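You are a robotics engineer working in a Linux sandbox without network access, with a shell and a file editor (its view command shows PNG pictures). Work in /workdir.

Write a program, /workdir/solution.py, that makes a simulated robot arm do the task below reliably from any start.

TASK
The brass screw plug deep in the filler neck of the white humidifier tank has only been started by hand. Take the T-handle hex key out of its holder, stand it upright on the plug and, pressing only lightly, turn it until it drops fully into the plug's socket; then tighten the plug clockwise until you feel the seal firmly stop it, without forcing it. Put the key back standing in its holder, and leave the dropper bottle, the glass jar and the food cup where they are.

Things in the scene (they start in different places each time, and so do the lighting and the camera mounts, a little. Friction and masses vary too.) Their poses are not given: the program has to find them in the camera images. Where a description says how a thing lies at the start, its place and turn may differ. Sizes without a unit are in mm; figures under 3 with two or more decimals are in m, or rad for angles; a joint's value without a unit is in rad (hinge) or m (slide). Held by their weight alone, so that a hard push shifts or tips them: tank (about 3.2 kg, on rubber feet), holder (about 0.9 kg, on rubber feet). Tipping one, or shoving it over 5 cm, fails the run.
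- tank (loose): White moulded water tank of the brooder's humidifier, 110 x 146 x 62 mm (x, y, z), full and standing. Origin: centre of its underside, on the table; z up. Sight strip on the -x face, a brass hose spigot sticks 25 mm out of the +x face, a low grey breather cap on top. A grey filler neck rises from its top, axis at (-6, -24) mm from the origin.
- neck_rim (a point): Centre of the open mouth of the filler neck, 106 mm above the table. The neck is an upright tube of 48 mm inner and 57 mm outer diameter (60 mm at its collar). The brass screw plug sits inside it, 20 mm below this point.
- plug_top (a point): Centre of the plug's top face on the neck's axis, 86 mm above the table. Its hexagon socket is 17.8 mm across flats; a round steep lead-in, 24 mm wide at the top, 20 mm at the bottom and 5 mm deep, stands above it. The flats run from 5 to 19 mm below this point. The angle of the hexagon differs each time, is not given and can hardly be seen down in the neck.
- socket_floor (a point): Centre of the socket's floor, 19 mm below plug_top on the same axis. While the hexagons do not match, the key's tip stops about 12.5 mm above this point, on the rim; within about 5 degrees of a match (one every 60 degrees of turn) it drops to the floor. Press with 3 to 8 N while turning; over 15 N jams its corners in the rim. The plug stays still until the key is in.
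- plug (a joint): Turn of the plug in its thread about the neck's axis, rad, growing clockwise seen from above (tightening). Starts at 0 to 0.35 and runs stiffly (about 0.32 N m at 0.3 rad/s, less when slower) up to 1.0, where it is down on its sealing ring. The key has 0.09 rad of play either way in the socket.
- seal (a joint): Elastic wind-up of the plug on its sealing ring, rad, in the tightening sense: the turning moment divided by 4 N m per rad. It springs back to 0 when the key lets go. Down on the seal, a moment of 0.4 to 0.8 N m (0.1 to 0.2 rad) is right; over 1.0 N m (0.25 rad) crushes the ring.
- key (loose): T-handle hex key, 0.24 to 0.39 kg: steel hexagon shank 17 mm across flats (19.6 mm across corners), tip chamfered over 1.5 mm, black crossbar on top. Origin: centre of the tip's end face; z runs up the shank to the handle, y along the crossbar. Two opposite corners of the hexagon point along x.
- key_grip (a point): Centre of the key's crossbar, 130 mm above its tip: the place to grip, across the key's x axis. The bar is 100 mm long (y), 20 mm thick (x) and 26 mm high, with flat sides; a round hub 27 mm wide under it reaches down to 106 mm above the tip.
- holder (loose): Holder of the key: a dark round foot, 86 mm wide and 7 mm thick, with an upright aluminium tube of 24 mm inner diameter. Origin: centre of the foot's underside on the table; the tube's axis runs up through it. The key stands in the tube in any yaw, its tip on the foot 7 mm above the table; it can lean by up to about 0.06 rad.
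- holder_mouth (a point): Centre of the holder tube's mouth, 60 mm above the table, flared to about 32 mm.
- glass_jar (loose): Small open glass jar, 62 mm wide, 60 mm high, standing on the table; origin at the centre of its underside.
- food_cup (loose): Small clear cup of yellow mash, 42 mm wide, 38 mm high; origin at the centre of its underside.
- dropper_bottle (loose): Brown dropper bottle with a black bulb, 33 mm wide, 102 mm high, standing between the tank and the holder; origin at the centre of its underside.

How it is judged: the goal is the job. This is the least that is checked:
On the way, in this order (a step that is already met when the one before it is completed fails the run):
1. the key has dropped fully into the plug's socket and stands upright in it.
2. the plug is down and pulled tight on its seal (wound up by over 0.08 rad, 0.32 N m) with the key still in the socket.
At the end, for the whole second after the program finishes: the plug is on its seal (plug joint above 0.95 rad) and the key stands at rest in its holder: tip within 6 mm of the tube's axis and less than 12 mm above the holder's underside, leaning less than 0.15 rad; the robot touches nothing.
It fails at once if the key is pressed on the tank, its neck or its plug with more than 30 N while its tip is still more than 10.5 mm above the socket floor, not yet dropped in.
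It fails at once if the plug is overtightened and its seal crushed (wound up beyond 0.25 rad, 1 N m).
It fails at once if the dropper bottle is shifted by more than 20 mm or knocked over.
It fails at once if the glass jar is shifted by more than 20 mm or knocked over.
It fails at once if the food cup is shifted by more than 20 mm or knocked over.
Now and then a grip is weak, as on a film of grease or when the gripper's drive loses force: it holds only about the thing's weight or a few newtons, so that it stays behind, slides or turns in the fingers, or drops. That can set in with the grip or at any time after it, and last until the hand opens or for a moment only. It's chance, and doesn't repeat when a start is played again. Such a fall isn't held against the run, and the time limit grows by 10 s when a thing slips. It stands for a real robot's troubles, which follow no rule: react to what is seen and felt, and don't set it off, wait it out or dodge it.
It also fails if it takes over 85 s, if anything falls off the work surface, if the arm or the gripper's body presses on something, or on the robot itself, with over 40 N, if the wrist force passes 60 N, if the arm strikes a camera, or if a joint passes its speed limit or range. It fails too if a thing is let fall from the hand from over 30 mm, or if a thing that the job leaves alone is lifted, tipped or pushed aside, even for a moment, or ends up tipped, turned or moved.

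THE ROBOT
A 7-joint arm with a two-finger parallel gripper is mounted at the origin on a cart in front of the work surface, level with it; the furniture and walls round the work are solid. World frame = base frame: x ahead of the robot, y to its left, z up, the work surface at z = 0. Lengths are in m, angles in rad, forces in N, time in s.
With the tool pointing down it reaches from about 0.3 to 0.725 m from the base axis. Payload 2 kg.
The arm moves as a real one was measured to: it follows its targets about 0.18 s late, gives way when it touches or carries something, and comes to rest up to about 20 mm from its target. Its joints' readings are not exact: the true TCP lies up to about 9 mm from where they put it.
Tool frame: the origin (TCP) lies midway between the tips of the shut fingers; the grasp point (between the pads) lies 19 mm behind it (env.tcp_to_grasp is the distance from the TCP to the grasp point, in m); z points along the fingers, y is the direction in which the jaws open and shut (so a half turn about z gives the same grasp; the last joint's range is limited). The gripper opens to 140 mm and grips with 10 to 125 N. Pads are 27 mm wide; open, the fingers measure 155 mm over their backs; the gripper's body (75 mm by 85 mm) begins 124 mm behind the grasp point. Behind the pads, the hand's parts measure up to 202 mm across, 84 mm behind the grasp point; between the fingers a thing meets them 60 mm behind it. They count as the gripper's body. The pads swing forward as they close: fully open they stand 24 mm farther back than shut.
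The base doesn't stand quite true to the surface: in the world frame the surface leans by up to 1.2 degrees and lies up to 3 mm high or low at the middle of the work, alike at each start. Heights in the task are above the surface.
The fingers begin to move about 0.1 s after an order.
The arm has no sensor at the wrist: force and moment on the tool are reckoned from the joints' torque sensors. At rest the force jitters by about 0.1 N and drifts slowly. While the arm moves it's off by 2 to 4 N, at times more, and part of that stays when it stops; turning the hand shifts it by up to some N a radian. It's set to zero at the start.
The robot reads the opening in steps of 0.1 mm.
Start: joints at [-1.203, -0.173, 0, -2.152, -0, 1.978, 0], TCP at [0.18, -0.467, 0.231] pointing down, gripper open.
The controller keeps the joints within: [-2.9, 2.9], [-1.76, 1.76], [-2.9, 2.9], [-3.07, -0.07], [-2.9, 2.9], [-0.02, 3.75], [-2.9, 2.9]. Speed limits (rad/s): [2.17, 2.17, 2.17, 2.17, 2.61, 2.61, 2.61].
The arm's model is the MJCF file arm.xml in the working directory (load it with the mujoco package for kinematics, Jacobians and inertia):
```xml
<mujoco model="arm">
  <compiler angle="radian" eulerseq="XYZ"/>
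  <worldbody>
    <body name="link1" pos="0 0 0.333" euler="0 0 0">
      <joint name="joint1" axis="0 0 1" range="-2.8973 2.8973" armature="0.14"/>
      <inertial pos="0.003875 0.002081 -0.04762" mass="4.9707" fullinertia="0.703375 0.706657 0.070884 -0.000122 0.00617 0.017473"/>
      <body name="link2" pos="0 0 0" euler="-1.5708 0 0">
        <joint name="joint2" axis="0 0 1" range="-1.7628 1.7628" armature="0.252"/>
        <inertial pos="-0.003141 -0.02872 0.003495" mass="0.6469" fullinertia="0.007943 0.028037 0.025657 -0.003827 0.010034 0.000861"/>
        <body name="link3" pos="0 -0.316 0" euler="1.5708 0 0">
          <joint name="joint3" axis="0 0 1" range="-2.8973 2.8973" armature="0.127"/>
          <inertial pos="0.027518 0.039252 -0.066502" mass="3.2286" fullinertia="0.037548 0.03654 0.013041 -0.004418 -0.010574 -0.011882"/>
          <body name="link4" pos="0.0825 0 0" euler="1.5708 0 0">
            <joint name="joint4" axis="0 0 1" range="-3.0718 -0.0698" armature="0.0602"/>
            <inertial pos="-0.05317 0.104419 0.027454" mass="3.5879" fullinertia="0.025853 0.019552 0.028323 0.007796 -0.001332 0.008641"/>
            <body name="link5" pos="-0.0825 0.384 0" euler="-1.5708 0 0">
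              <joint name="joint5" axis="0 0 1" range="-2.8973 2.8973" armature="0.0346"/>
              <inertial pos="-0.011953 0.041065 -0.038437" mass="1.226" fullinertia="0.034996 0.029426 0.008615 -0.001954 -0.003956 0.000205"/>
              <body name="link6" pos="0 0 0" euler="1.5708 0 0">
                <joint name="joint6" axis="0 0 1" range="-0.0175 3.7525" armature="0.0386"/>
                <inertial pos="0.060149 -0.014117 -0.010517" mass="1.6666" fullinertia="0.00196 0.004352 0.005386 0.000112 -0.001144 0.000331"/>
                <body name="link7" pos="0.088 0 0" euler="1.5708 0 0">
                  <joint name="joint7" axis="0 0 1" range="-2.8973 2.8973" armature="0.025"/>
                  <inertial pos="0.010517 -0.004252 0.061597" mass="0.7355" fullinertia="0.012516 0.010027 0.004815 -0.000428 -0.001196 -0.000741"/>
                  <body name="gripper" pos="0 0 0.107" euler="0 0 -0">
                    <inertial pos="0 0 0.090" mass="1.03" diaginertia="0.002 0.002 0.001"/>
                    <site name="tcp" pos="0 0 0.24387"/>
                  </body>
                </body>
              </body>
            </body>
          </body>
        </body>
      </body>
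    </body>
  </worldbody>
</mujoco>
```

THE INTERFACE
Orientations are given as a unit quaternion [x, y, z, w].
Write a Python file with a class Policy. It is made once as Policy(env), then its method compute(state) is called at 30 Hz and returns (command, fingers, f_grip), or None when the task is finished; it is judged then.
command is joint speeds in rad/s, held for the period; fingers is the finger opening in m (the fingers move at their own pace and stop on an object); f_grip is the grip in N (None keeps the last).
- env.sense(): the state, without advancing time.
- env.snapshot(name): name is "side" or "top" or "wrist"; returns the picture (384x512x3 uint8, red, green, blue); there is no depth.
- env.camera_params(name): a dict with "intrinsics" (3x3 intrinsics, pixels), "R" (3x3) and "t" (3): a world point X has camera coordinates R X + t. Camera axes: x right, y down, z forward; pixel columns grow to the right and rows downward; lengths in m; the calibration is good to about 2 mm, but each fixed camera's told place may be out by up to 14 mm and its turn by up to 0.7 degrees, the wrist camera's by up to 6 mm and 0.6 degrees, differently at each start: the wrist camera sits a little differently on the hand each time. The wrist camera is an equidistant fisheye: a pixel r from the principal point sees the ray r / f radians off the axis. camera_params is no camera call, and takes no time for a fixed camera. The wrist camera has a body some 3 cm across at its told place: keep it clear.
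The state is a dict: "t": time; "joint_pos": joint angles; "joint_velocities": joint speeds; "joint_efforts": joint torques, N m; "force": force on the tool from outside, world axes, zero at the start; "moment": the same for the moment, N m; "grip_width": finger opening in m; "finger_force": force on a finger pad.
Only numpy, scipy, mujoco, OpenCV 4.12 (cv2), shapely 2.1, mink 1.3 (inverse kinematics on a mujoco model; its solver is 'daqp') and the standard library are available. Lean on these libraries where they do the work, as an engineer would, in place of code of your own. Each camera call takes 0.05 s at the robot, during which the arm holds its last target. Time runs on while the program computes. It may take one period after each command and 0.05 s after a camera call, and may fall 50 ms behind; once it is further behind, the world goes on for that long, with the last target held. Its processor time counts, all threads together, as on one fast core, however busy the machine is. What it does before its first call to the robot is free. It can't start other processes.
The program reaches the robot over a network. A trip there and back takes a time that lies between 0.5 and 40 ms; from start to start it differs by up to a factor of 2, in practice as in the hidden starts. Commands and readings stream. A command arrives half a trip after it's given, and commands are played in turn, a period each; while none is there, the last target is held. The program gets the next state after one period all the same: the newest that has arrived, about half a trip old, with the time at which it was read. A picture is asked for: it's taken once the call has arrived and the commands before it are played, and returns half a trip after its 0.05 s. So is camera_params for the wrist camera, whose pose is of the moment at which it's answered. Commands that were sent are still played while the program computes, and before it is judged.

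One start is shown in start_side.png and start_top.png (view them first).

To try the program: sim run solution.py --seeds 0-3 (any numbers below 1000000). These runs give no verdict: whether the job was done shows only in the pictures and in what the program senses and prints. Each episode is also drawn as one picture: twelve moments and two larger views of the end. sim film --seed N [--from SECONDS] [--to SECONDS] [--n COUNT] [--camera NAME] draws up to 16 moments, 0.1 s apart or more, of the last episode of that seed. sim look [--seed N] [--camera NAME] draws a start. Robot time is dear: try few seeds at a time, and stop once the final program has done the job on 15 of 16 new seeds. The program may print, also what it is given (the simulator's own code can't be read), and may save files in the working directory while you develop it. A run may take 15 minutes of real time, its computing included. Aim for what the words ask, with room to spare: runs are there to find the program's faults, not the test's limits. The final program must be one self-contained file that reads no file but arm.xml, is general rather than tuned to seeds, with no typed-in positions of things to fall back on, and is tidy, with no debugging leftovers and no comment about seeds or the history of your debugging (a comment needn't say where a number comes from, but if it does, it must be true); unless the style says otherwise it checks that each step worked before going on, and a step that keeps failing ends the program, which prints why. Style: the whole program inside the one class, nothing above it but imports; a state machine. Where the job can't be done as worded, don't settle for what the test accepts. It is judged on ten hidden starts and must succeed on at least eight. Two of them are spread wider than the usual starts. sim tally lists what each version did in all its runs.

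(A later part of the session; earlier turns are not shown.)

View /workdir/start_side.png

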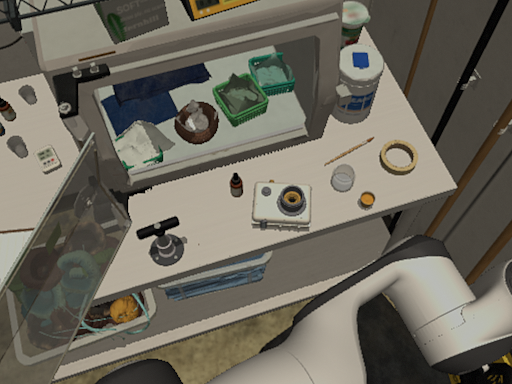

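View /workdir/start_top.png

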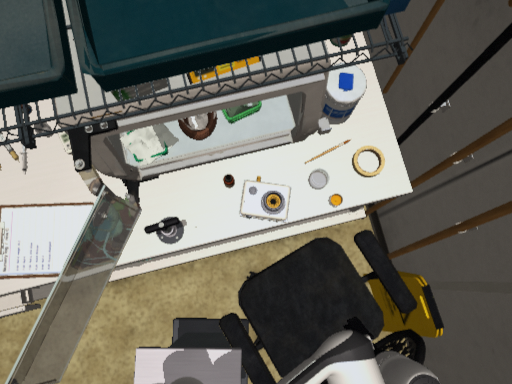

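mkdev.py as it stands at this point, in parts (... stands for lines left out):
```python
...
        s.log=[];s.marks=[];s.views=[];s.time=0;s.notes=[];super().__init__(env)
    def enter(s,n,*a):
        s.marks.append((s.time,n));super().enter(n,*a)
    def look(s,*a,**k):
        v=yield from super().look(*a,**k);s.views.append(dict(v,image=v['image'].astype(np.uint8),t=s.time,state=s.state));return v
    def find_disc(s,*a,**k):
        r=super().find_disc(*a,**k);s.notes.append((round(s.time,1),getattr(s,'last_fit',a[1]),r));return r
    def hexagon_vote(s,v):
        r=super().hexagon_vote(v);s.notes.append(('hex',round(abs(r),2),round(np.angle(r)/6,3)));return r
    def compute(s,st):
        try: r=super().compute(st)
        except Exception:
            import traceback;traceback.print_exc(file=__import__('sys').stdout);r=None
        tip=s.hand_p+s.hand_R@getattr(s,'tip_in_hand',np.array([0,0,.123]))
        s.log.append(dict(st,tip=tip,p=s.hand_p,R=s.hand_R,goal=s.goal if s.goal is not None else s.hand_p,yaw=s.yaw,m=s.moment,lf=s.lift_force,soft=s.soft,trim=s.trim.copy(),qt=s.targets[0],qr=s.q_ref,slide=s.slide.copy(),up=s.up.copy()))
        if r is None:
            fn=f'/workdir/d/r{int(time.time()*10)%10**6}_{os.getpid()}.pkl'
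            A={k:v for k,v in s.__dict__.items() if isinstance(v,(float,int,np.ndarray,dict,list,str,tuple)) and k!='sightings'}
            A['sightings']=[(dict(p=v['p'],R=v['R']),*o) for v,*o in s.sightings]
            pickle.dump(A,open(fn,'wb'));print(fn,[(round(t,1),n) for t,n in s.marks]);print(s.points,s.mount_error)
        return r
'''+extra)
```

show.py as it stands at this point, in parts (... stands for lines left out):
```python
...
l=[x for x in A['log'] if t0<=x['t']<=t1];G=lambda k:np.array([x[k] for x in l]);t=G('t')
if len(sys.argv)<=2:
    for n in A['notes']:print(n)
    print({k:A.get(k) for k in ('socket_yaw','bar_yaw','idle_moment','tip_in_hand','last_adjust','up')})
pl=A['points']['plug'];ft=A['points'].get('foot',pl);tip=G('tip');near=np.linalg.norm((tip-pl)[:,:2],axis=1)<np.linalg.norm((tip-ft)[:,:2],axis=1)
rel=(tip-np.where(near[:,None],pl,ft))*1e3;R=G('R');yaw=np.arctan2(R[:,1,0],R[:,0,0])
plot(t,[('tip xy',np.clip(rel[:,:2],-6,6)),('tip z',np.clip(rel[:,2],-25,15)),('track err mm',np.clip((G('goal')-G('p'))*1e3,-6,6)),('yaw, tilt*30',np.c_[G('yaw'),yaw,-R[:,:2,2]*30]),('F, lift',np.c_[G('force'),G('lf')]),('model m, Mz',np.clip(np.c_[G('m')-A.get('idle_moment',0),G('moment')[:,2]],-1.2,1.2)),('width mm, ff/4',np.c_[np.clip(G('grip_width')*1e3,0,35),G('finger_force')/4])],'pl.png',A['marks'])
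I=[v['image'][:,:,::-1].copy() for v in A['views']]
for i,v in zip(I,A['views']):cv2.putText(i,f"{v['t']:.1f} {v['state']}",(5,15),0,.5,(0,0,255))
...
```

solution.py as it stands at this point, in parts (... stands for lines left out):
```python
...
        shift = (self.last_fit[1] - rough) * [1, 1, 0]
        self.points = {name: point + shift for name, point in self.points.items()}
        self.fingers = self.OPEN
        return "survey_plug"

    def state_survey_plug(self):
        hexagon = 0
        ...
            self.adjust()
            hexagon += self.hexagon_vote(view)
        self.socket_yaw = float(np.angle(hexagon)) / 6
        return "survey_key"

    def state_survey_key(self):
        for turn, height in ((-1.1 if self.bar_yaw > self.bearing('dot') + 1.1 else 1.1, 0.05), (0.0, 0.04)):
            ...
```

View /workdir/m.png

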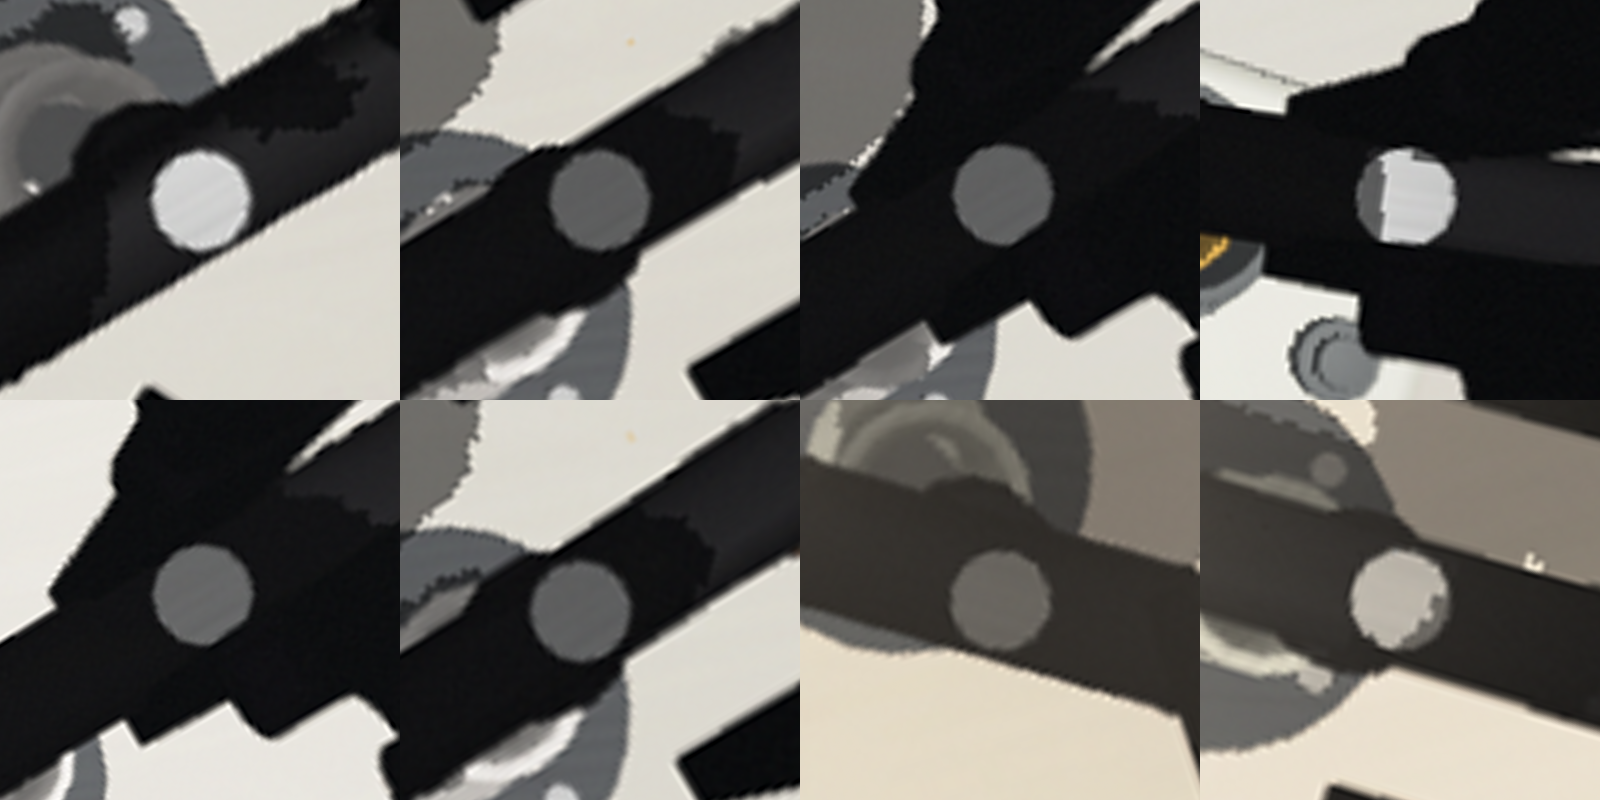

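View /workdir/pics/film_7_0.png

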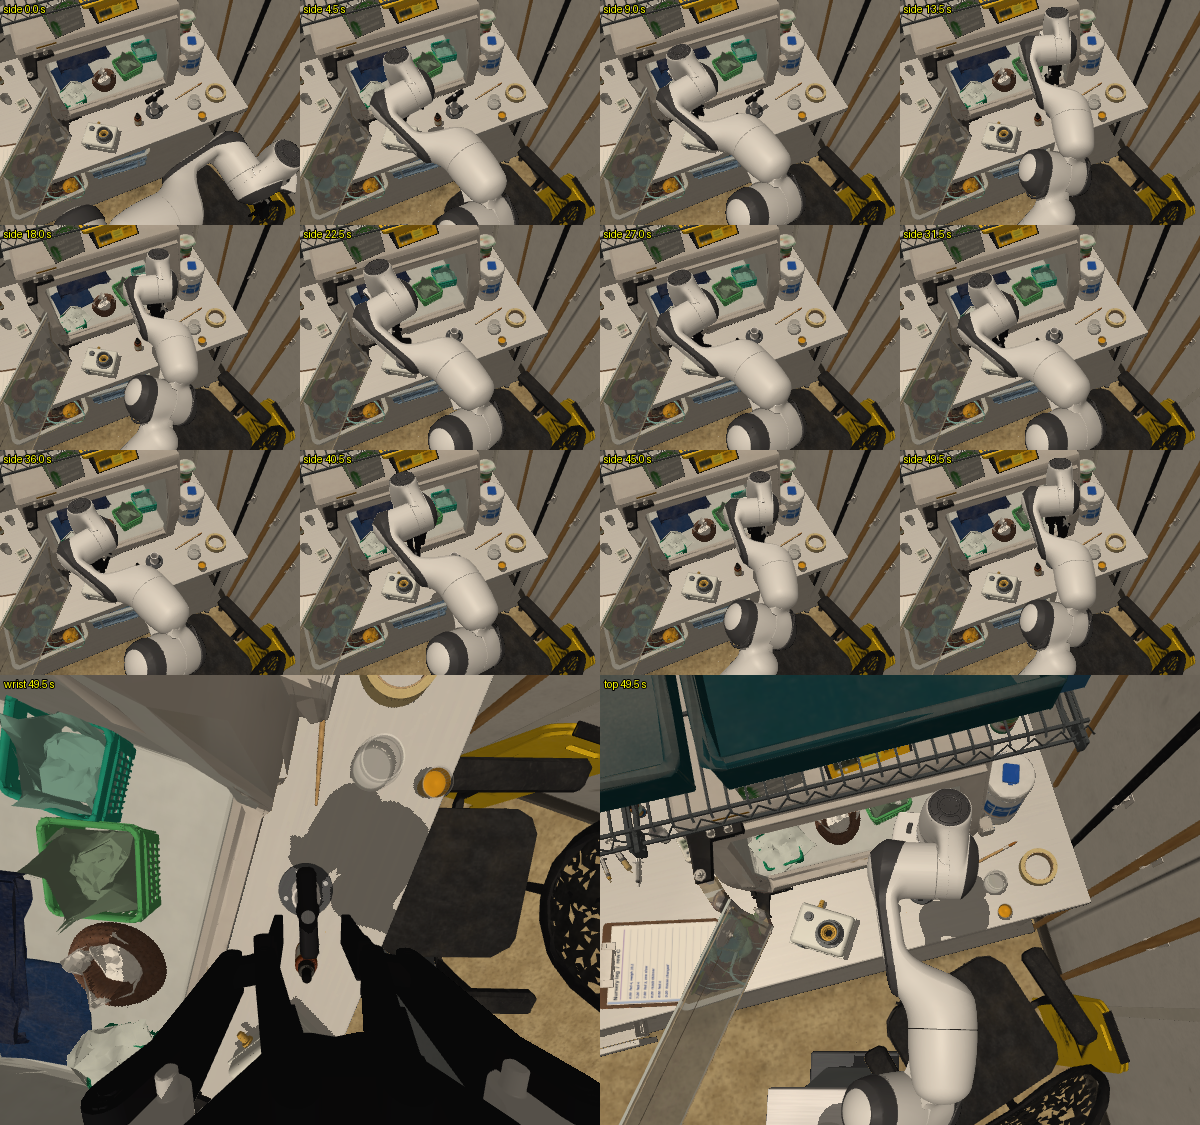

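```bash
cd /workdir; cat > solution.py <<'E'
"""Tighten the humidifier tank's screw plug with the T-handle hex key, then put the key back."""
from collections import Counter, deque

import cv2
import mink
import mujoco
import numpy as np
from scipy.ndimage import gaussian_filter1d
from scipy.optimize import least_squares
from scipy.spatial.transform import Rotation


class Policy:
    """State machine: each state is a generator that yields once per period and returns the next state.

    locate > survey_plug > survey_key > grasp > lift > carry > seat > tighten > withdraw > put_back > release
    A weak or lost grip leads to regrip, and from there back to grasp.

    Three discs serve as landmarks: the plug's brass face, the holder's foot and the bright dot on top of
    the key's crossbar. Yaw is the heading of the tool's x axis, along which the crossbar lies.
    """

    DT = 1 / 30
    MAX_TRIES = 5

    # The things (m).
    PLUG_HEIGHT, NECK_DEPTH, FOOT_HEIGHT, TUBE_DEPTH = 0.086, 0.020, 0.007, 0.053
    HEXAGON_DEPTH, FLOOR_DEPTH = 0.0065, 0.019  # of the key's tip below the plug's top
    KEY_LENGTH, TUBE_PLAY, KEY_WEIGHT = 0.143, 0.0024, 3.0
    RADIUS = {"plug": 0.0217, "dot": 0.0074, "foot": 0.0427}  # as they appear to the wrist camera

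    # The arm. READY has the elbow swung to the right, which keeps the forearm off the brooder's open door;
    # ARCH bends the way there so that the hand keeps its height.
    START = np.array([-1.203, -0.173, 0.0, -2.152, 0.0, 1.978, 0.0])
    READY = np.array([-1.696, 0.744, 1.567, -1.725, -0.75, 1.687, -0.523])
    ARCH = np.array([0.0, -0.04, 0.2, 0.2, 0.15, 0.04, 0.0])
    MAX_SPEED = 0.85 * np.array([2.17] * 4 + [2.61] * 3)
    # Springs, dampers and friction that reproduce how the arm follows its targets.
    JOINT_STIFFNESS = np.diag([40.0, 30, 50, 25, 35, 25, 10])
    JOINT_DAMPING = np.diag([4.0, 6, 5, 5, 3, 2, 1])
    HAND_STIFFNESS = np.diag([400.0] * 3 + [15.0] * 3)
    HAND_DAMPING = np.diag([37.0] * 3 + [2.0] * 3)
    FRICTION = np.array([0.7, 1.15, 0.6, 0.85, 0.6, 0.82, 0.43])
    GRAVITY_SHORTFALL = 0.04

    # The job.
    OPENING, GRIP_FORCE = 0.050, 100.0
    GRIP_DEPTH = 0.018  # fingertips below the top of the crossbar, short of the hub
    CARRY_HEIGHT = 0.119  # of the key's tip: over the neck and the bottle
    PRESS, TURN_SPEED = 5.0, 0.2
    SEAL_MOMENT, LEAST_SEAL_MOMENT = 0.49, 0.40
    TWIST_STIFFNESS, KEY_PLAY = 1.55, 0.09  # N m per rad of seal, socket and hand together; rad

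    def __init__(self, env):
        self.env = env
        self.model = mujoco.MjModel.from_xml_path("arm.xml")
        self.data = mujoco.MjData(self.model)
        self.ik = mink.Configuration(self.model)
        self.hand_task = mink.FrameTask("tcp", "site", 1.0, 1.0)
        self.elbow_task = mink.PostureTask(self.model, [0, 0, 0, 0, 0.05, 0, 0])
        self.elbow_task.set_target(self.READY)

        self.q_ref = self.START
        self.refs = deque([self.START] * 5, maxlen=5)
        self.targets = deque([self.START] * 4, maxlen=4)
        self.wrist_torques = deque(maxlen=3)
        self.slide, self.trim = np.zeros(7), np.zeros(7)
        self.soft, self.lift_force, self.idle_torque = False, 0.0, 0.0
        self.fingers = 0.140
        self.up = np.array([0.0, 0.0, 1.0])
        self.aim_at(self.READY)

        self.lens, self.mount_error = None, np.zeros(6)
        self.points, self.sightings = {}, []
        self.dock = "foot"  # landmark at which the key stands, or last stood
        self.holding = self.tight = False
        self.grip_depth = self.GRIP_DEPTH
        self.tip_in_hand = np.array([0.0, 0.0, self.KEY_LENGTH - self.GRIP_DEPTH])
        self.tries = Counter()
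        self.enter("locate")

    def compute(self, state):
        self.read(state)
        if self.holding and self.width < 0.006:
            self.enter("regrip")
        elif self.lag > 0.025:
            self.enter(self.give_up("the arm is held up by something in its way"))
        while self.state != "done":
            try:
                next(self.steps)
            except StopIteration as end:
                self.enter(end.value)
            else:
                return self.servo(), self.fingers, self.GRIP_FORCE
        return None

    def enter(self, name):
        self.tries[name] += 1
        if self.tries[name] > self.MAX_TRIES:
            name = self.give_up(f"'{name}' has been tried {self.MAX_TRIES} times")
        self.state = name
        if name != "done":
            self.steps = getattr(self, "state_" + name)()

    def give_up(self, why):
        print(f"Stopped in state '{self.state}': {why}.")
        return "done"

    # ------------------------------------------------------------------ states

    def state_locate(self):
        """Find plug and key from above, then correct the fixed camera's error with a first close look."""
        if not self.find_from_above():
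            return "locate"
        if self.q_ref is self.START:
            for u in self.ramp(2.0):
                self.q_ref = self.START + u * (self.READY - self.START) + 4 * u * (1 - u) * self.ARCH
                yield
        rough = self.points["plug"]
        for turn, stand_off in ((1.0, 0.06), (0.6, 0.05), (1.4, 0.04)):
            yaw = self.bearing("plug") + turn
            yield from self.move(rough + 0.13 * self.up - stand_off * self.heading(yaw), yaw, speed=0.25)
            view = yield from self.look()
            centre = self.find_disc(view, "plug", rough, 0.06)
            if centre is not None:
                eye = self.camera(view)[0]
                shift = eye + (centre - eye) * (rough - eye)[2] / (centre - eye)[2] - rough
                self.points = {name: point + shift for name, point in self.points.items()}
                self.fingers = self.OPENING
                return "survey_plug"
        return self.give_up("the wrist camera does not find the plug")

    def state_survey_plug(self):
        """See the plug at three turns of the hand: this fixes the plug and the camera's true mount."""
        votes = []
        for turn in (0.1, 1.15, 2.2):
            yield from self.move(self.points["plug"] + 0.118 * self.up, self.bearing("plug") + turn)
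            view = yield from self.look()
            if self.sight(view, "plug", 0.02):
                self.adjust()
                votes.append(self.hexagon_vote(view))
        if len(votes) < 2:
            return "survey_plug"
        self.socket_yaw = float(np.angle(np.sum(votes))) / 6

        self.soften()
        yield from self.turn(0.06)
        torques = []
        for _ in range(12):
            yield from self.turn(self.TURN_SPEED * self.DT)
            torques.append(self.moment)
        self.idle_torque += np.mean(torques)
        self.stiffen()
        return "survey_key"

    def state_survey_key(self):
        """See key and holder across and along the crossbar. The standing key shows the surface's normal."""
        across = -1.1 if self.bar_yaw > self.bearing("dot") + 1.1 else 1.1
        seen = 0
        for turn, height in ((across, 0.05), (0.0, 0.04)):
            yield from self.move(self.points["dot"] + height * self.up, self.bar_yaw + turn)
            view = yield from self.look()
            if self.sight(view, "dot", 0.035):
                self.adjust()
                self.points.setdefault("foot", self.points["dot"] - self.KEY_LENGTH * self.up)
                seen += self.sight(view, "foot", 0.015)
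                self.adjust()
                self.bar_yaw = self.bar_direction(view, self.bar_yaw)
        if seen < (2 if self.tries["survey_key"] == 1 else 1):
            return "survey_key"
        normal = self.unit(self.points["dot"] - self.points["foot"])
        if normal[2] > np.cos(0.04):
            self.up = normal
        self.holder_yaw = self.bar_yaw
        return "grasp"

    def state_grasp(self):
        """Grip the crossbar with the last joint's axis on the key's axis."""
        dot = self.points["dot"]
        axis = self.key_axis()
        yield from self.move(dot + 0.02 * axis, self.bar_yaw, axis=axis)
        yield from self.move(dot - self.grip_depth * axis, self.bar_yaw, speed=0.04, axis=axis, give=0.008)
        yield from self.settle(tolerance=0.001)
        self.fingers = 0.0
        yield from self.wait(0.45)
        self.stiffen()
        if self.pinch > 1.5 * self.GRIP_FORCE or self.width > 0.0215:  # the fingertips are on the hub
            self.grip_depth -= 0.0025
            return "regrip"
        if self.pinch < 0.6 * self.GRIP_FORCE or self.width < 0.010:
            return "regrip"
        self.holding, self.sound_grip = True, (self.width, self.pinch)
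        self.dot_in_hand = self.hand_R.T @ (dot - self.hand_p)
        self.tip_in_hand = self.hand_R.T @ (dot - self.KEY_LENGTH * axis - self.hand_p) * [1, 0, 1]
        if self.measure_slip(first=True) is None:
            return "regrip"
        if self.dock == "foot":
            return "lift"
        return "withdraw" if self.tight else "seat"

    def state_lift(self):
        """Draw the key out of the holder, making sure that it comes along while the tube still guides it."""
        start = self.goal
        self.lift_force = self.KEY_WEIGHT
        yield from self.move(start + 0.025 * self.axis, self.yaw, speed=0.04, axis=self.axis)
        if not (yield from self.key_follows()):
            yield from self.set_down(start)
            return "regrip"
        yield from self.move_tip(self.above("foot"), self.yaw, speed=0.08)
        return "carry"

    def state_carry(self):
        """Bring the key over the neck, turned a little short of where the hexagons should match."""
        yaw = self.nearest(self.socket_yaw + 0.25, self.bearing("plug") + 1.95, np.pi / 3)
        yield from self.move_tip(self.above("plug"), yaw, speed=0.17)
        self.dock = "plug"
        yield from self.settle()
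        self.measure_slip()
        return "seat"

    def state_seat(self):
        """Stand the key on the plug and turn it under a light press until it drops to the socket's floor."""
        plug, yaw = self.points["plug"], self.yaw
        for attempt, offset in enumerate(self.search_offsets(0.004)):
            spot = plug + offset
            if attempt > 0:
                yield from self.rise(self.depth("plug") + 0.005)
            if self.depth("plug") < 0:
                yield from self.move_tip(spot - self.depth("plug") * self.up, yaw)
                yield from self.move_tip(spot + 0.001 * self.up, yaw, speed=0.025, give=0.005)
            yield from self.press(self.PRESS)
            self.measure_slip()
            if self.depth("plug") > 0.4 * self.HEXAGON_DEPTH and (yield from self.turn_until_dropped()):
                return "tighten"
        yield from self.rise(self.depth("plug") + 0.005)
        return "put_back"

    def state_tighten(self):
        """Turn clockwise until the seal's moment is felt, then take the load off the key."""
        start, peak = self.yaw, 0.0
        while peak < self.SEAL_MOMENT:
            yield from self.turn(self.TURN_SPEED * self.DT)
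            if self.grip_changed():
                return "regrip"
            if start - self.yaw > 0.05:
                peak = max(peak, self.moment)
            if peak > self.LEAST_SEAL_MOMENT and self.moment < peak - 0.01:  # the key begins to ride over
                break
            if start - self.yaw > 1.8:
                self.failure = f"the seal was not felt (at most {peak:.2f} N m)"
                return "withdraw"
        yield from self.turn(0.0, duration=0.4)
        self.tight = True
        print(f"The plug is down on its seal with {peak:.2f} N m.")
        yield from self.turn(-peak / self.TWIST_STIFFNESS - self.KEY_PLAY, duration=1.0)
        yield from self.turn(0.0, duration=0.15)
        return "withdraw"

    def state_withdraw(self):
        """Draw the key out of the socket; if it binds, let it down and shake it free."""
        for wiggle in (0.06, -0.12, 0.18, 0.0):
            self.stiffen()
            start, self.lift_force = self.goal, self.KEY_WEIGHT
            if (yield from self.move(start + 0.007 * self.axis, self.yaw, speed=0.015, axis=self.axis, give=0.006)):
                if not (yield from self.key_follows()):
                    yield from self.set_down(start)
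                    return "regrip"
                if (yield from self.rise(0.016)):
                    return "put_back"
            yield from self.press(self.KEY_WEIGHT)
            yield from self.turn(wiggle, duration=0.4)
        return self.give_up("the key is stuck in the socket")

    def state_put_back(self):
        """Carry the key to the holder and let it down until it stands on the foot."""
        foot = self.points["foot"]
        self.measure_slip()
        yield from self.move_tip(self.above("plug"), self.yaw, speed=0.05)
        yaw = np.clip(self.yaw, self.bearing("foot") + 0.7, self.bearing("foot") + 1.8)
        yield from self.move_tip(self.above("foot"), yaw, speed=0.17)
        self.dock = "foot"
        for offset in self.search_offsets(0.007):
            self.measure_slip()
            yield from self.move_tip(foot + offset + (self.TUBE_DEPTH + 0.012) * self.up, yaw, speed=0.07, give=0.006)
            yield from self.move_tip(foot + offset + 0.002 * self.up, yaw, speed=0.045, give=0.006)
            yield from self.press(4.0)
            self.measure_slip()
            if self.depth("foot") > -0.006:
                return "release"
            yield from self.rise(self.depth("foot") + self.TUBE_DEPTH + 0.008)
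        return self.give_up("the key does not go into its holder")

    def state_release(self):
        """Let go, stand clear and see that the key stands in the holder."""
        if not (yield from self.let_go_and_find_key()):
            return self.give_up("the key is not seen standing in its holder")
        if self.tight:
            print("The key stands in its holder.")
            return "done"
        if self.tries["release"] > 1 or hasattr(self, "failure"):
            return self.give_up(getattr(self, "failure", "the key does not drop into the socket"))
        return "grasp"

    def state_regrip(self):
        """After a weak or lost grip: find the key where it stands and go on from there."""
        print("The grip is not sound; taking the key anew.")
        if not (yield from self.let_go_and_find_key()):
            return self.give_up("the key has fallen and stands neither in its holder nor on the plug")
        if self.dock == "foot" and self.tight:
            print("The key stands in its holder.")
            return "done"
        return "grasp"

    # ------------------------------------------------------------------ handling the key

    def turn_until_dropped(self):
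        """Search a good sixth of a turn for the match. True when the key stands on the socket's floor."""
        start = self.yaw
        rim = rest = self.depth("plug")
        drop = self.FLOOR_DEPTH - self.HEXAGON_DEPTH
        while rest < self.HEXAGON_DEPTH + 0.004:
            while self.depth("plug") < rest + 0.002:
                if start - self.yaw > 1.2:
                    return False
                yield from self.turn(self.TURN_SPEED * self.DT)
                if self.moment > 0.3:
                    yield from self.turn(-0.15, duration=0.5)
                    break
            yield from self.press(self.PRESS)
            self.measure_slip()
            rim, rest = rest, self.depth("plug")
            if self.yaw > start:
                return False
        for wiggle in (-0.07, 0.14, -0.14):
            if rest - rim > drop - 0.001:
                return True
            yield from self.turn(wiggle, duration=0.5)
            yield from self.press(self.PRESS + 2)
            sunk, rest = self.depth("plug") - rest, self.depth("plug")
            if sunk < 0.0004 and rest > self.FLOOR_DEPTH - 0.003 and wiggle > 0:
                return True
        return rest > self.FLOOR_DEPTH - 0.003

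    def let_go_and_find_key(self):
        """Open the hand, rise, and look for the key standing at its dock."""
        yaw = self.yaw
        self.stiffen()
        self.holding, self.lift_force, self.fingers = False, 0.0, self.OPENING
        yield from self.wait(0.35)
        sunk = self.FLOOR_DEPTH - 0.005 if self.dock == "plug" else 0.0
        expected = self.points[self.dock] + (self.KEY_LENGTH - sunk) * self.up
        yield from self.rise(max(0.0, 0.035 + self.up @ (expected - self.goal)), speed=0.07)
        for turn in (0.0, 0.5 if yaw < self.bearing(self.dock) + 1.2 else -0.5):
            yield from self.move(expected + 0.035 * self.up, yaw + turn)
            view = yield from self.look()
            dot = self.find_disc(view, "dot", expected, 0.025)
            if dot is not None and abs(self.up @ (dot - expected)) < 0.016:
                self.points["dot"] = dot
                self.bar_yaw = self.bar_direction(view, yaw)
                return True
        return False

    def key_axis(self):
        """Axis of the standing key: upright, unless its top is too far out for the tube or the socket."""
        base = self.points[self.dock]
        top = self.points["dot"] - base
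        height = self.up @ top
        aside = top - height * self.up
        out, tip_out = np.linalg.norm(aside), 0.0
        if self.dock == "foot":
            share = self.TUBE_DEPTH / self.KEY_LENGTH
            tip_out = np.clip((self.TUBE_PLAY - share * out) / (1 - share), -self.TUBE_PLAY, out)
        return self.unit(self.KEY_LENGTH * self.up + aside * (1 - tip_out / max(out, 1e-9)))

    def measure_slip(self, first=False):
        """See where the key sits in the fingers now. Returns how far it has moved, or None if unseen."""
        view = self.snapshot()
        dot = self.find_disc(view, "dot", view["p"] + view["R"] @ self.dot_in_hand, 0.012)
        if dot is None:
            return None
        # Range is the vague part of a sighting, and the key slides down rather than along the pads.
        dot, ray = view["R"].T @ (dot - view["p"]), view["R"].T @ self.unit(dot - self.camera(view)[0])
        dot -= ray * ray[0] * (dot - self.dot_in_hand)[0] / (ray[0] ** 2 + 0.1)
        slip = (dot - self.dot_in_hand) * [1, 0, 1]
        if first or np.linalg.norm(slip) > 0.002:
            self.dot_in_hand = dot
            self.tip_in_hand = self.tip_in_hand + (0.0 if first else slip)
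        return np.linalg.norm(slip)

    def grip_changed(self):
        width, pinch = self.sound_grip
        return self.width > width + 0.001 or self.pinch < 0.6 * pinch

    def key_follows(self):
        yield from self.wait(0.15)
        slip = self.measure_slip()
        return (slip is None or slip < 0.003) and self.dot_in_hand[2] < -0.011 and not self.grip_changed()

    def set_down(self, start):
        """Go back down towards start until the key stands."""
        slid = max(0.0, self.dot_in_hand[2] + self.grip_depth)
        yield from self.move(start + slid * self.axis, self.yaw, speed=0.04, axis=self.axis, give=0.005)
        yield from self.press(self.KEY_WEIGHT)

    def search_offsets(self, step):
        """Spots to try, first along the crossbar, where the pads do not centre the key."""
        along, across = self.heading(self.yaw), self.heading(self.yaw + np.pi / 2)
        return [step * (a * along + b * across) for a, b in ((0, 0), (1, 0), (-1, 0), (2, 0), (-2, 0), (0, 1), (0, -1))]

    def depth(self, name):
        """Depth of the key's tip below a landmark."""
        return self.up @ (self.points[name] - self.hand_p - self.hand_R @ self.tip_in_hand)

    def above(self, name):
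        height = self.PLUG_HEIGHT if name == "plug" else self.FOOT_HEIGHT
        return self.points[name] + (self.CARRY_HEIGHT - height) * self.up

    # ------------------------------------------------------------------ motions

    def ramp(self, duration):
        u = np.linspace(0, 1, int(np.ceil(duration / self.DT)) + 1)[1:]
        return u**3 * (10 - 15 * u + 6 * u**2)

    def wait(self, duration):
        for _ in range(round(duration / self.DT)):
            yield

    def settle(self, tolerance=0.003):
        yield from self.wait(0.17)
        for _ in range(40):
            if self.lag < tolerance and np.abs(self.q_speed).max() < 0.01:
                return
            yield

    def move(self, point, yaw, speed=0.2, axis=None, give=np.inf):
        """Take the TCP straight to a point. Stops and returns False if it is held back by more than give."""
        axis = self.up if axis is None else axis
        p0, yaw0, axis0, trim = self.goal, self.yaw, self.axis, self.trim.copy()
        distance = np.linalg.norm(point - p0)
        for u in self.ramp(max(distance / speed, 3.5 * np.sqrt(distance), abs(yaw - yaw0) / 0.9,
                               np.linalg.norm(axis - axis0) / 0.05, 0.1)):
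            self.goal, self.yaw = p0 + u * (point - p0), yaw0 + u * (yaw - yaw0)
            self.axis = self.unit(axis0 + u * (axis - axis0))
            self.q_ref = self.solve_ik(self.goal)
            yield
            if self.lag > give:
                self.trim = trim
                self.stiffen()
                return False
        return True

    def move_tip(self, point, yaw, **options):
        return (yield from self.move(point - self.orientation(yaw, self.up) @ self.tip_in_hand, yaw, **options))

    def rise(self, height, speed=0.03):
        if self.soft:
            self.stiffen()
            self.lift_force = self.KEY_WEIGHT
        return (yield from self.move(self.goal + height * self.axis, self.yaw, speed, self.axis, give=0.008))

    def comply(self):
        """One period of soft control, in which the hand finds its own height."""
        self.goal = self.goal + self.up * (self.up @ (self.hand_p - self.goal))
        self.q_ref = self.solve_ik(self.goal)
        yield

    def turn(self, angle, duration=None):
        """Turn the soft hand clockwise."""
        periods = max(1, round((duration or abs(angle) / self.TURN_SPEED) / self.DT))
        for _ in range(periods):
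            self.yaw -= angle / periods
            yield from self.comply()

    def press(self, force):
        """Press the key down with a force until it has come to rest."""
        if not self.soft:
            self.soften()
            self.slide[:6] = np.clip((self.solve_ik(self.goal - 0.001 * self.up) - self.q_ref)[:6] / 0.0002, -1, 1)
        wanted, heights = self.KEY_WEIGHT - force, deque(maxlen=8)
        for _ in range(90):
            self.lift_force += np.clip(wanted - self.lift_force, -0.3, 0.3)
            yield from self.comply()
            if np.isclose(self.lift_force, wanted):
                heights.append(self.up @ self.hand_p)
                if len(heights) == heights.maxlen and np.ptp(heights) < 0.0002:
                    return

    def soften(self):
        self.soft = True

    def stiffen(self):
        """Return to position control, holding the pose that the hand now has."""
        self.soft = False
        self.aim_at(self.q)
        self.q_ref = self.solve_ik(self.goal)
        self.refs.extend([self.q_ref] * self.refs.maxlen)
        self.lag = 0.0

    # ------------------------------------------------------------------ the arm

    def read(self, state):
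        self.q, self.q_speed = np.array(state["joint_pos"]), np.array(state["joint_velocities"])
        self.width, self.pinch = state["grip_width"], state["finger_force"]
        self.hand_p, self.hand_R = self.hand_pose(self.q)
        hand, flange, self.tip_jacobian = self.model.body("gripper").id, np.zeros((6, 7)), np.zeros((3, 7))
        mujoco.mj_jacBody(self.model, self.data, flange[:3], flange[3:], hand)
        mujoco.mj_jac(self.model, self.data, self.tip_jacobian, None, self.hand_p + self.hand_R @ self.tip_in_hand, hand)
        self.stiffness = self.JOINT_STIFFNESS + flange.T @ self.HAND_STIFFNESS @ flange
        self.damping = self.JOINT_DAMPING + flange.T @ self.HAND_DAMPING @ flange
        self.gravity = self.data.qfrc_bias.copy()
        self.error = 0.8 * self.refs[3] + 0.2 * self.refs[4] - self.q
        self.lag = 0.0 if self.soft else np.linalg.norm(self.tip_jacobian @ self.error)

        # The last joint's spring measures the turning moment; the reported moment drifts as the hand turns.
        stretch = 0.8 * self.targets[2] + 0.2 * self.targets[3] - self.q
        self.wrist_torques.append((self.stiffness @ stretch - self.damping @ self.q_speed)[6])
        self.moment = np.mean(self.wrist_torques) - self.idle_torque

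    def servo(self):
        """Set the arm's target so that its springs give the torques needed to follow q_ref."""
        dt, refs, error = self.DT, self.refs, self.error
        refs.appendleft(self.q_ref)
        speed, torque = (refs[0] - refs[1]) / dt, np.zeros(7)
        if self.soft:
            speed[:6] = 0.0
            if abs(speed[6]) > 0.08:
                self.slide[6] = np.sign(speed[6])
        else:
            error = 0.8 * refs[3] + 0.2 * refs[4] - self.q
            stuck = np.exp(-(self.q_speed / 0.013) ** 2)
            self.slide += dt * (speed / 0.0001 + 15 * stuck * np.clip(error / 0.0006, -1, 1))
            self.slide = np.clip(self.slide, -1, 1)
            self.trim += dt * (2.2 * self.stiffness @ np.clip(error, -0.015, 0.015)
                               + 0.5 * self.FRICTION * stuck * np.clip(error / 0.004, -1, 1))
            mujoco.mj_mulM(self.model, self.data, torque, (refs[0] - 2 * refs[1] + refs[2]) / dt**2)
            torque += 0.5 * self.stiffness @ error + 0.1 * self.damping @ ((refs[3] - refs[4]) / dt - self.q_speed)
        torque += self.damping @ speed + 0.83 * self.FRICTION * self.slide + self.trim
        torque += self.GRAVITY_SHORTFALL * self.gravity + self.tip_jacobian.T @ (self.lift_force * self.up)
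        command = (self.q_ref + np.linalg.solve(self.stiffness, torque) - self.targets[0]) / dt
        command /= max(1.0, np.max(np.abs(command) / self.MAX_SPEED))
        self.targets.appendleft(self.targets[0] + command * dt)
        return command

    def hand_pose(self, q):
        self.data.qpos[:] = q
        mujoco.mj_forward(self.model, self.data)
        site = self.data.site("tcp")
        return site.xpos.copy(), site.xmat.reshape(3, 3).copy()

    def aim_at(self, q):
        self.goal, rotation = self.hand_pose(q)
        self.axis = -rotation[:, 2]
        self.yaw = self.nearest(np.arctan2(rotation[1, 0], rotation[0, 0]), 1.0, 2 * np.pi)

    def solve_ik(self, point):
        rotation = mink.SO3.from_matrix(self.orientation(self.yaw, self.axis))
        self.hand_task.set_target(mink.SE3.from_rotation_and_translation(rotation, point))
        self.ik.update(self.q_ref)
        for _ in range(2):
            self.ik.integrate_inplace(mink.solve_ik(self.ik, [self.hand_task, self.elbow_task], 1.0, "daqp", 1e-7), 1.0)
        return self.ik.q.copy()

    def orientation(self, yaw, axis):
        jaws = self.unit(np.cross(self.heading(yaw), axis))
        return np.column_stack([np.cross(axis, jaws), jaws, -axis])

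    def bearing(self, name):
        return np.arctan2(self.points[name][1], self.points[name][0])

    @staticmethod
    def heading(yaw):
        return np.array([np.cos(yaw), np.sin(yaw), 0.0])

    @staticmethod
    def unit(vector):
        return vector / np.linalg.norm(vector)

    @staticmethod
    def nearest(angle, wanted, period):
        return angle + period * round((wanted - angle) / period)

    # ------------------------------------------------------------------ the fixed camera

    def find_from_above(self):
        """Match the patterns of neck and key to plan views made from the top camera's picture."""
        camera, image, step = self.env.camera_params("top"), self.env.snapshot("top").astype(np.float32), 0.0025
        x, y = np.meshgrid(np.arange(0.2, 0.8, step), np.arange(-0.6, 0.6, step), indexing="ij")
        reachable = (np.hypot(x, y) > 0.3) & (np.hypot(x, y) < 0.78)

        def plan(height):
            rays = np.stack([x, y, np.full_like(x, height)], -1) @ camera["R"].T + camera["t"]
            pixels = (rays / rays[..., 2:] @ camera["intrinsics"].T)[..., :2].astype(np.float32)
            return cv2.remap(image, pixels, None, cv2.INTER_LINEAR, borderMode=cv2.BORDER_REPLICATE)

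        def ring(values, inner, outer):
            return self.ring_mean(values, step, inner, outer)

        neck = plan(self.PLUG_HEIGHT + self.NECK_DEPTH / 2)
        light, warm = self.brightness(neck), self.warmth(neck)
        brass = ring(warm, 0.010, 0.018) - np.maximum(ring(warm, 0.025, 0.030), ring(warm, 0.034, 0.042))
        collar = ring(light, 0.035, 0.043) - ring(light, 0.023, 0.029)
        hole = ring(light, 0.011, 0.018) - ring(light, 0, 0.006) + 0.2
        plug_score = brass.clip(0) * collar.clip(0) * hole.clip(0) * reachable
        best = np.unravel_index(plug_score.argmax(), x.shape)
        self.points["plug"] = np.array([x[best], y[best], self.PLUG_HEIGHT])

        offsets = self.grid(0.06, step)
        radius, angle = np.linalg.norm(offsets, axis=-1), np.arctan2(offsets[..., 1], offsets[..., 0])
        light, edges = self.brightness(plan(self.FOOT_HEIGHT)), []
        for middle in np.arange(8) * np.pi / 4:
            sector = np.cos(angle - middle) > 0.92
            edges.append(self.masked_mean(light, sector & (abs(radius - 0.0515) < 0.0045))
                         - self.masked_mean(light, sector & (abs(radius - 0.034) < 0.006)))
        foot = cv2.dilate(np.sort(edges, 0)[2:5].mean(0), np.ones((5, 5)))
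        light, bars = self.brightness(plan(0.14)), []
        dot, yaws = ring(light, 0, 0.004), np.arange(18) * np.pi / 18
        for yaw in yaws:
            along, across = abs(radius * np.cos(angle - yaw)), abs(radius * np.sin(angle - yaw))
            arms = self.masked_mean(light, (along > 0.012) & (along < 0.047) & (across < 0.007))
            beside = self.masked_mean(light, (across > 0.015) & (across < 0.022))
            bars.append(np.minimum(beside - arms, 2 * (dot - arms)))
        key_score = np.max(bars, 0).clip(0) * foot.clip(0) * reachable
        best = np.unravel_index(key_score.argmax(), x.shape)
        self.points["dot"] = np.array([x[best], y[best], self.FOOT_HEIGHT + self.KEY_LENGTH])
        self.bar_yaw = self.nearest(yaws[np.argmax(bars, 0)[best]], self.bearing("dot") + 1.2, np.pi)
        return plug_score.max() > 0.1 and key_score.max() > 0.2

    # ------------------------------------------------------------------ the wrist camera

    def look(self):
        yield from self.settle()
        return self.snapshot()

    def snapshot(self):
        image = self.env.snapshot("wrist").astype(np.float32)
        p, R = self.hand_pose(self.env.sense()["joint_pos"])
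        if self.lens is None:
            told = self.env.camera_params("wrist")
            self.lens = told["intrinsics"]
            self.mount_p, self.mount_R = R.T @ (-told["R"].T @ told["t"] - p), R.T @ told["R"].T
        return {"image": image, "p": p, "R": R}

    def camera(self, view, mount_error=None):
        error = self.mount_error if mount_error is None else mount_error
        return (view["p"] + view["R"] @ (self.mount_p + error[:3]),
                view["R"] @ Rotation.from_rotvec(error[3:]).as_matrix() @ self.mount_R)

    def project(self, camera, points):
        rays = (points - camera[0]) @ camera[1]
        off_axis = np.maximum(np.linalg.norm(rays[..., :2], axis=-1, keepdims=True), 1e-9)
        return rays[..., :2] / off_axis * np.arctan2(off_axis, rays[..., 2:]) * self.lens[0, 0] + self.lens[:2, 2]

    def sample(self, view, points):
        pixels = self.project(self.camera(view), points).astype(np.float32)
        return cv2.remap(view["image"], pixels, None, cv2.INTER_CUBIC, borderMode=cv2.BORDER_REPLICATE)

    def find_disc(self, view, name, guess, search):
        """Centre of a landmark near a guess, its range taken from its size; None if it is not there."""
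        radius, step = self.RADIUS[name], 0.0005 if name == "dot" else 0.001
        band = min(0.3 * radius, 0.004)
        shade = {"plug": self.warmth, "dot": self.brightness, "foot": lambda rgb: -self.brightness(rgb)}[name]
        offsets = self.grid(search + radius + band, step)
        patch = shade(self.sample(view, guess + offsets))
        inner = radius - band if name == "foot" else 0.5 * radius
        score = self.ring_mean(patch, step, inner, radius) - self.ring_mean(patch, step, radius, radius + band)
        score[np.abs(offsets).max(-1) > search] = -np.inf
        centre = guess + offsets[np.unravel_index(score.argmax(), score.shape)]

        eye = self.camera(view)[0]
        spokes = np.array([self.heading(angle) for angle in np.arange(72) * np.pi / 36])
        if name == "plug":  # the neck hides the near edge
            spokes = spokes[spokes @ self.unit((eye - centre) * [1, 1, 0]) < 0.45]
        for reach in (band + 0.001, 0.6 * band + 0.0005):
            radii = radius + np.linspace(-reach, reach, 41)
            colours = self.sample(view, centre + spokes[:, None] * radii[:, None])
            profiles = colours.mean(-1) if name == "dot" else shade(colours)
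            slopes = gaussian_filter1d(profiles, 0.0005 / (radii[1] - radii[0]), order=1, mode="nearest")
            edge = centre[:2] + spokes[:, :2] * radii[slopes.argmin(1), None]
            fit = least_squares(lambda c: np.linalg.norm(edge - c[:2], axis=1) - c[2], [*centre[:2], radius],
                                loss="cauchy", f_scale=0.0003, x_scale=0.001, max_nfev=20)
            centre[:2], radius = fit.x[:2], fit.x[2]
        support = np.mean(np.abs(fit.fun) < 0.0006)
        self.last_fit = (name, centre.copy(), round(radius, 5), round(support, 2), round(float(score.max()), 2))
        if support < (0.4 if name == "foot" else 0.65) or abs(radius / self.RADIUS[name] - 1) > 0.15:
            return None
        return eye + (centre - eye) * self.RADIUS[name] / radius

    def sight(self, view, name, search):
        centre = self.find_disc(view, name, self.points[name], search)
        if centre is None:
            return False
        camera = self.camera(view)
        self.sightings.append((view, name, self.project(camera, centre), np.linalg.norm(centre - camera[0])))
        return True

    def adjust(self):
        """Fit the landmarks and the error of the camera's mount to all sightings."""
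        names = sorted({name for _, name, _, _ in self.sightings})
        heights = {"plug": self.PLUG_HEIGHT, "foot": self.FOOT_HEIGHT, "dot": self.FOOT_HEIGHT + self.KEY_LENGTH}

        def residuals(x):
            points = dict(zip(names, x[6:].reshape(-1, 3)))
            terms = [x[:3] / 0.003, x[3:6] / 0.005, [(points[name][2] - heights[name]) / 0.01 for name in names]]
            for view, name, pixel, distance in self.sightings:
                camera = self.camera(view, x[:6])
                terms += [(self.project(camera, points[name]) - pixel) / 0.25,
                          [(np.linalg.norm(points[name] - camera[0]) - distance) / 0.002]]
            return np.concatenate(terms)

        start = np.concatenate([self.mount_error] + [self.points[name] for name in names])
        fit = least_squares(residuals, start, x_scale=0.001, ftol=1e-4, max_nfev=8)
        self.last_adjust = fit.fun
        self.mount_error = fit.x[:6]
        self.points.update(zip(names, fit.x[6:].reshape(-1, 3).copy()))

    def hexagon_vote(self, view):
        """Complex number whose angle is six times the heading of the socket's flats."""
        offsets = self.grid(0.015, 0.0004)
        patch = self.warmth(self.sample(view, self.points["plug"] - 0.012 * self.up + offsets))
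        along_x, along_y = np.gradient(cv2.GaussianBlur(patch, (0, 0), 1.5))
        gradient = (along_x + 1j * along_y)[np.linalg.norm(offsets, axis=-1) < 0.012]
        return np.average(np.exp(6j * np.angle(gradient)), weights=np.abs(gradient) ** 2)

    def bar_direction(self, view, guess):
        """Heading of the crossbar: roughly where it is darkest, exactly where its edges are sharpest."""
        def strip(yaw, along, across):
            points = along[:, None, None] * self.heading(yaw) + across[:, None] * self.heading(yaw + np.pi / 2)
            return self.brightness(self.sample(view, self.points["dot"] - 0.005 * self.up + points))

        along = np.linspace(-0.042, 0.042, 43)
        yaws = guess + np.radians(np.arange(-90, 90, 4))
        rough = min(yaws, key=lambda yaw: strip(yaw, along, np.linspace(-0.007, 0.007, 5)).mean())
        yaws = rough + np.radians(np.arange(-14, 15))
        return max(yaws, key=lambda yaw: np.sum(np.diff(strip(yaw, along, np.linspace(-0.018, 0.018, 73)).mean(0)) ** 2))

    # ------------------------------------------------------------------ picture helpers

    @staticmethod
    def brightness(rgb):
        return np.log(np.maximum(rgb.mean(-1), 0) + 8)

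    @staticmethod
    def warmth(rgb):
        rgb = np.maximum(rgb, 0) + 8
        return np.log(rgb[..., 0] / rgb[..., 2])

    @staticmethod
    def grid(half, step):
        axis = np.arange(-round(half / step), round(half / step) + 1) * step
        x, y = np.meshgrid(axis, axis, indexing="ij")
        return np.stack([x, y, np.zeros_like(x)], -1)

    @staticmethod
    def masked_mean(image, mask):
        return cv2.filter2D(image, -1, (mask / mask.sum()).astype(np.float32))

    def ring_mean(self, image, step, inner, outer):
        radius = np.linalg.norm(self.grid(outer, step), axis=-1)
        return self.masked_mean(image, (radius >= inner) & (radius <= outer))
E
python - <<'E'
s=open('mkdev.py').read()
s=s.replace("""    def look(s,*a,**k):
        v=yield from super().look(*a,**k);""","""    def snapshot(s):
        v=super().snapshot();""")
s=s.replace("        try: r=super().compute(st)","        s.time=st['t']\n        try: r=super().compute(st)")
s=s.replace("    def compute(s,st):","    def measure_slip(s,**k):\n        r=super().measure_slip(**k);s.notes.append(('slip',r,s.dot_in_hand.copy(),s.tip_in_hand.copy()));return r\n    def compute(s,st):")
s=s.replace("up=s.up.copy()","up=s.up.copy(),lag=getattr(s,'lag',0),state=s.state")
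s=s.replace("print(s.points,s.mount_error)","print(s.points,s.mount_error,s.up)")
open('mkdev.py','w').write(s)
s=open('show.py').read()
s=s.replace("('track err mm',np.clip((G('goal')-G('p'))*1e3,-6,6))","('lag mm',G('lag')*1e3)").replace("'idle_moment','tip_in_hand'","'idle_torque','tip_in_hand'")
open('show.py','w').write(s)
E
python mkdev.py && sim run dev.py --seeds 1; python show.py $(ls -t d/r*.pkl | head -1)
```

View /workdir/pl.png

```text
seed 1: ran (2.49 s, 0.41 s of it while the program computed)
  peaks (forces smoothed over 0.04 s; joint_speed as a share of its limit): {'wrist_N': 5.84, 'joint_speed': 0.72}
  printed:
    Stopped in state 'locate': the arm is held up by something in its way.
    /workdir/d/r214409_2398.pkl [(0, 'locate'), (1.2, 'done')]
    {'plug': array([ 0.6  , -0.215,  0.086]), 'dot': array([0.585, 0.065, 0.15 ])} [0. 0. 0. 0. 0. 0.] [0. 0. 1.]
seed 1 drawn, picture: /workdir/pics/film_8_1.png
1 run
{'socket_yaw': None, 'bar_yaw': np.float64(1.3962634015954636), 'idle_torque': 0.0, 'tip_in_hand': array([0.   , 0.   , 0.125]), 'last_adjust': None, 'up': array([0., 0., 1.])}
Traceback (most recent call last):
  File "/workdir/show.py", line 14, in <module>
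    I+=[0*I[0]]*(-len(I)%4);cv2.imwrite('m.png',np.vstack([np.hstack(I[k:k+4]) for k in range(0,len(I),4)]))
          ~^^^
IndexError: list index out of range
```

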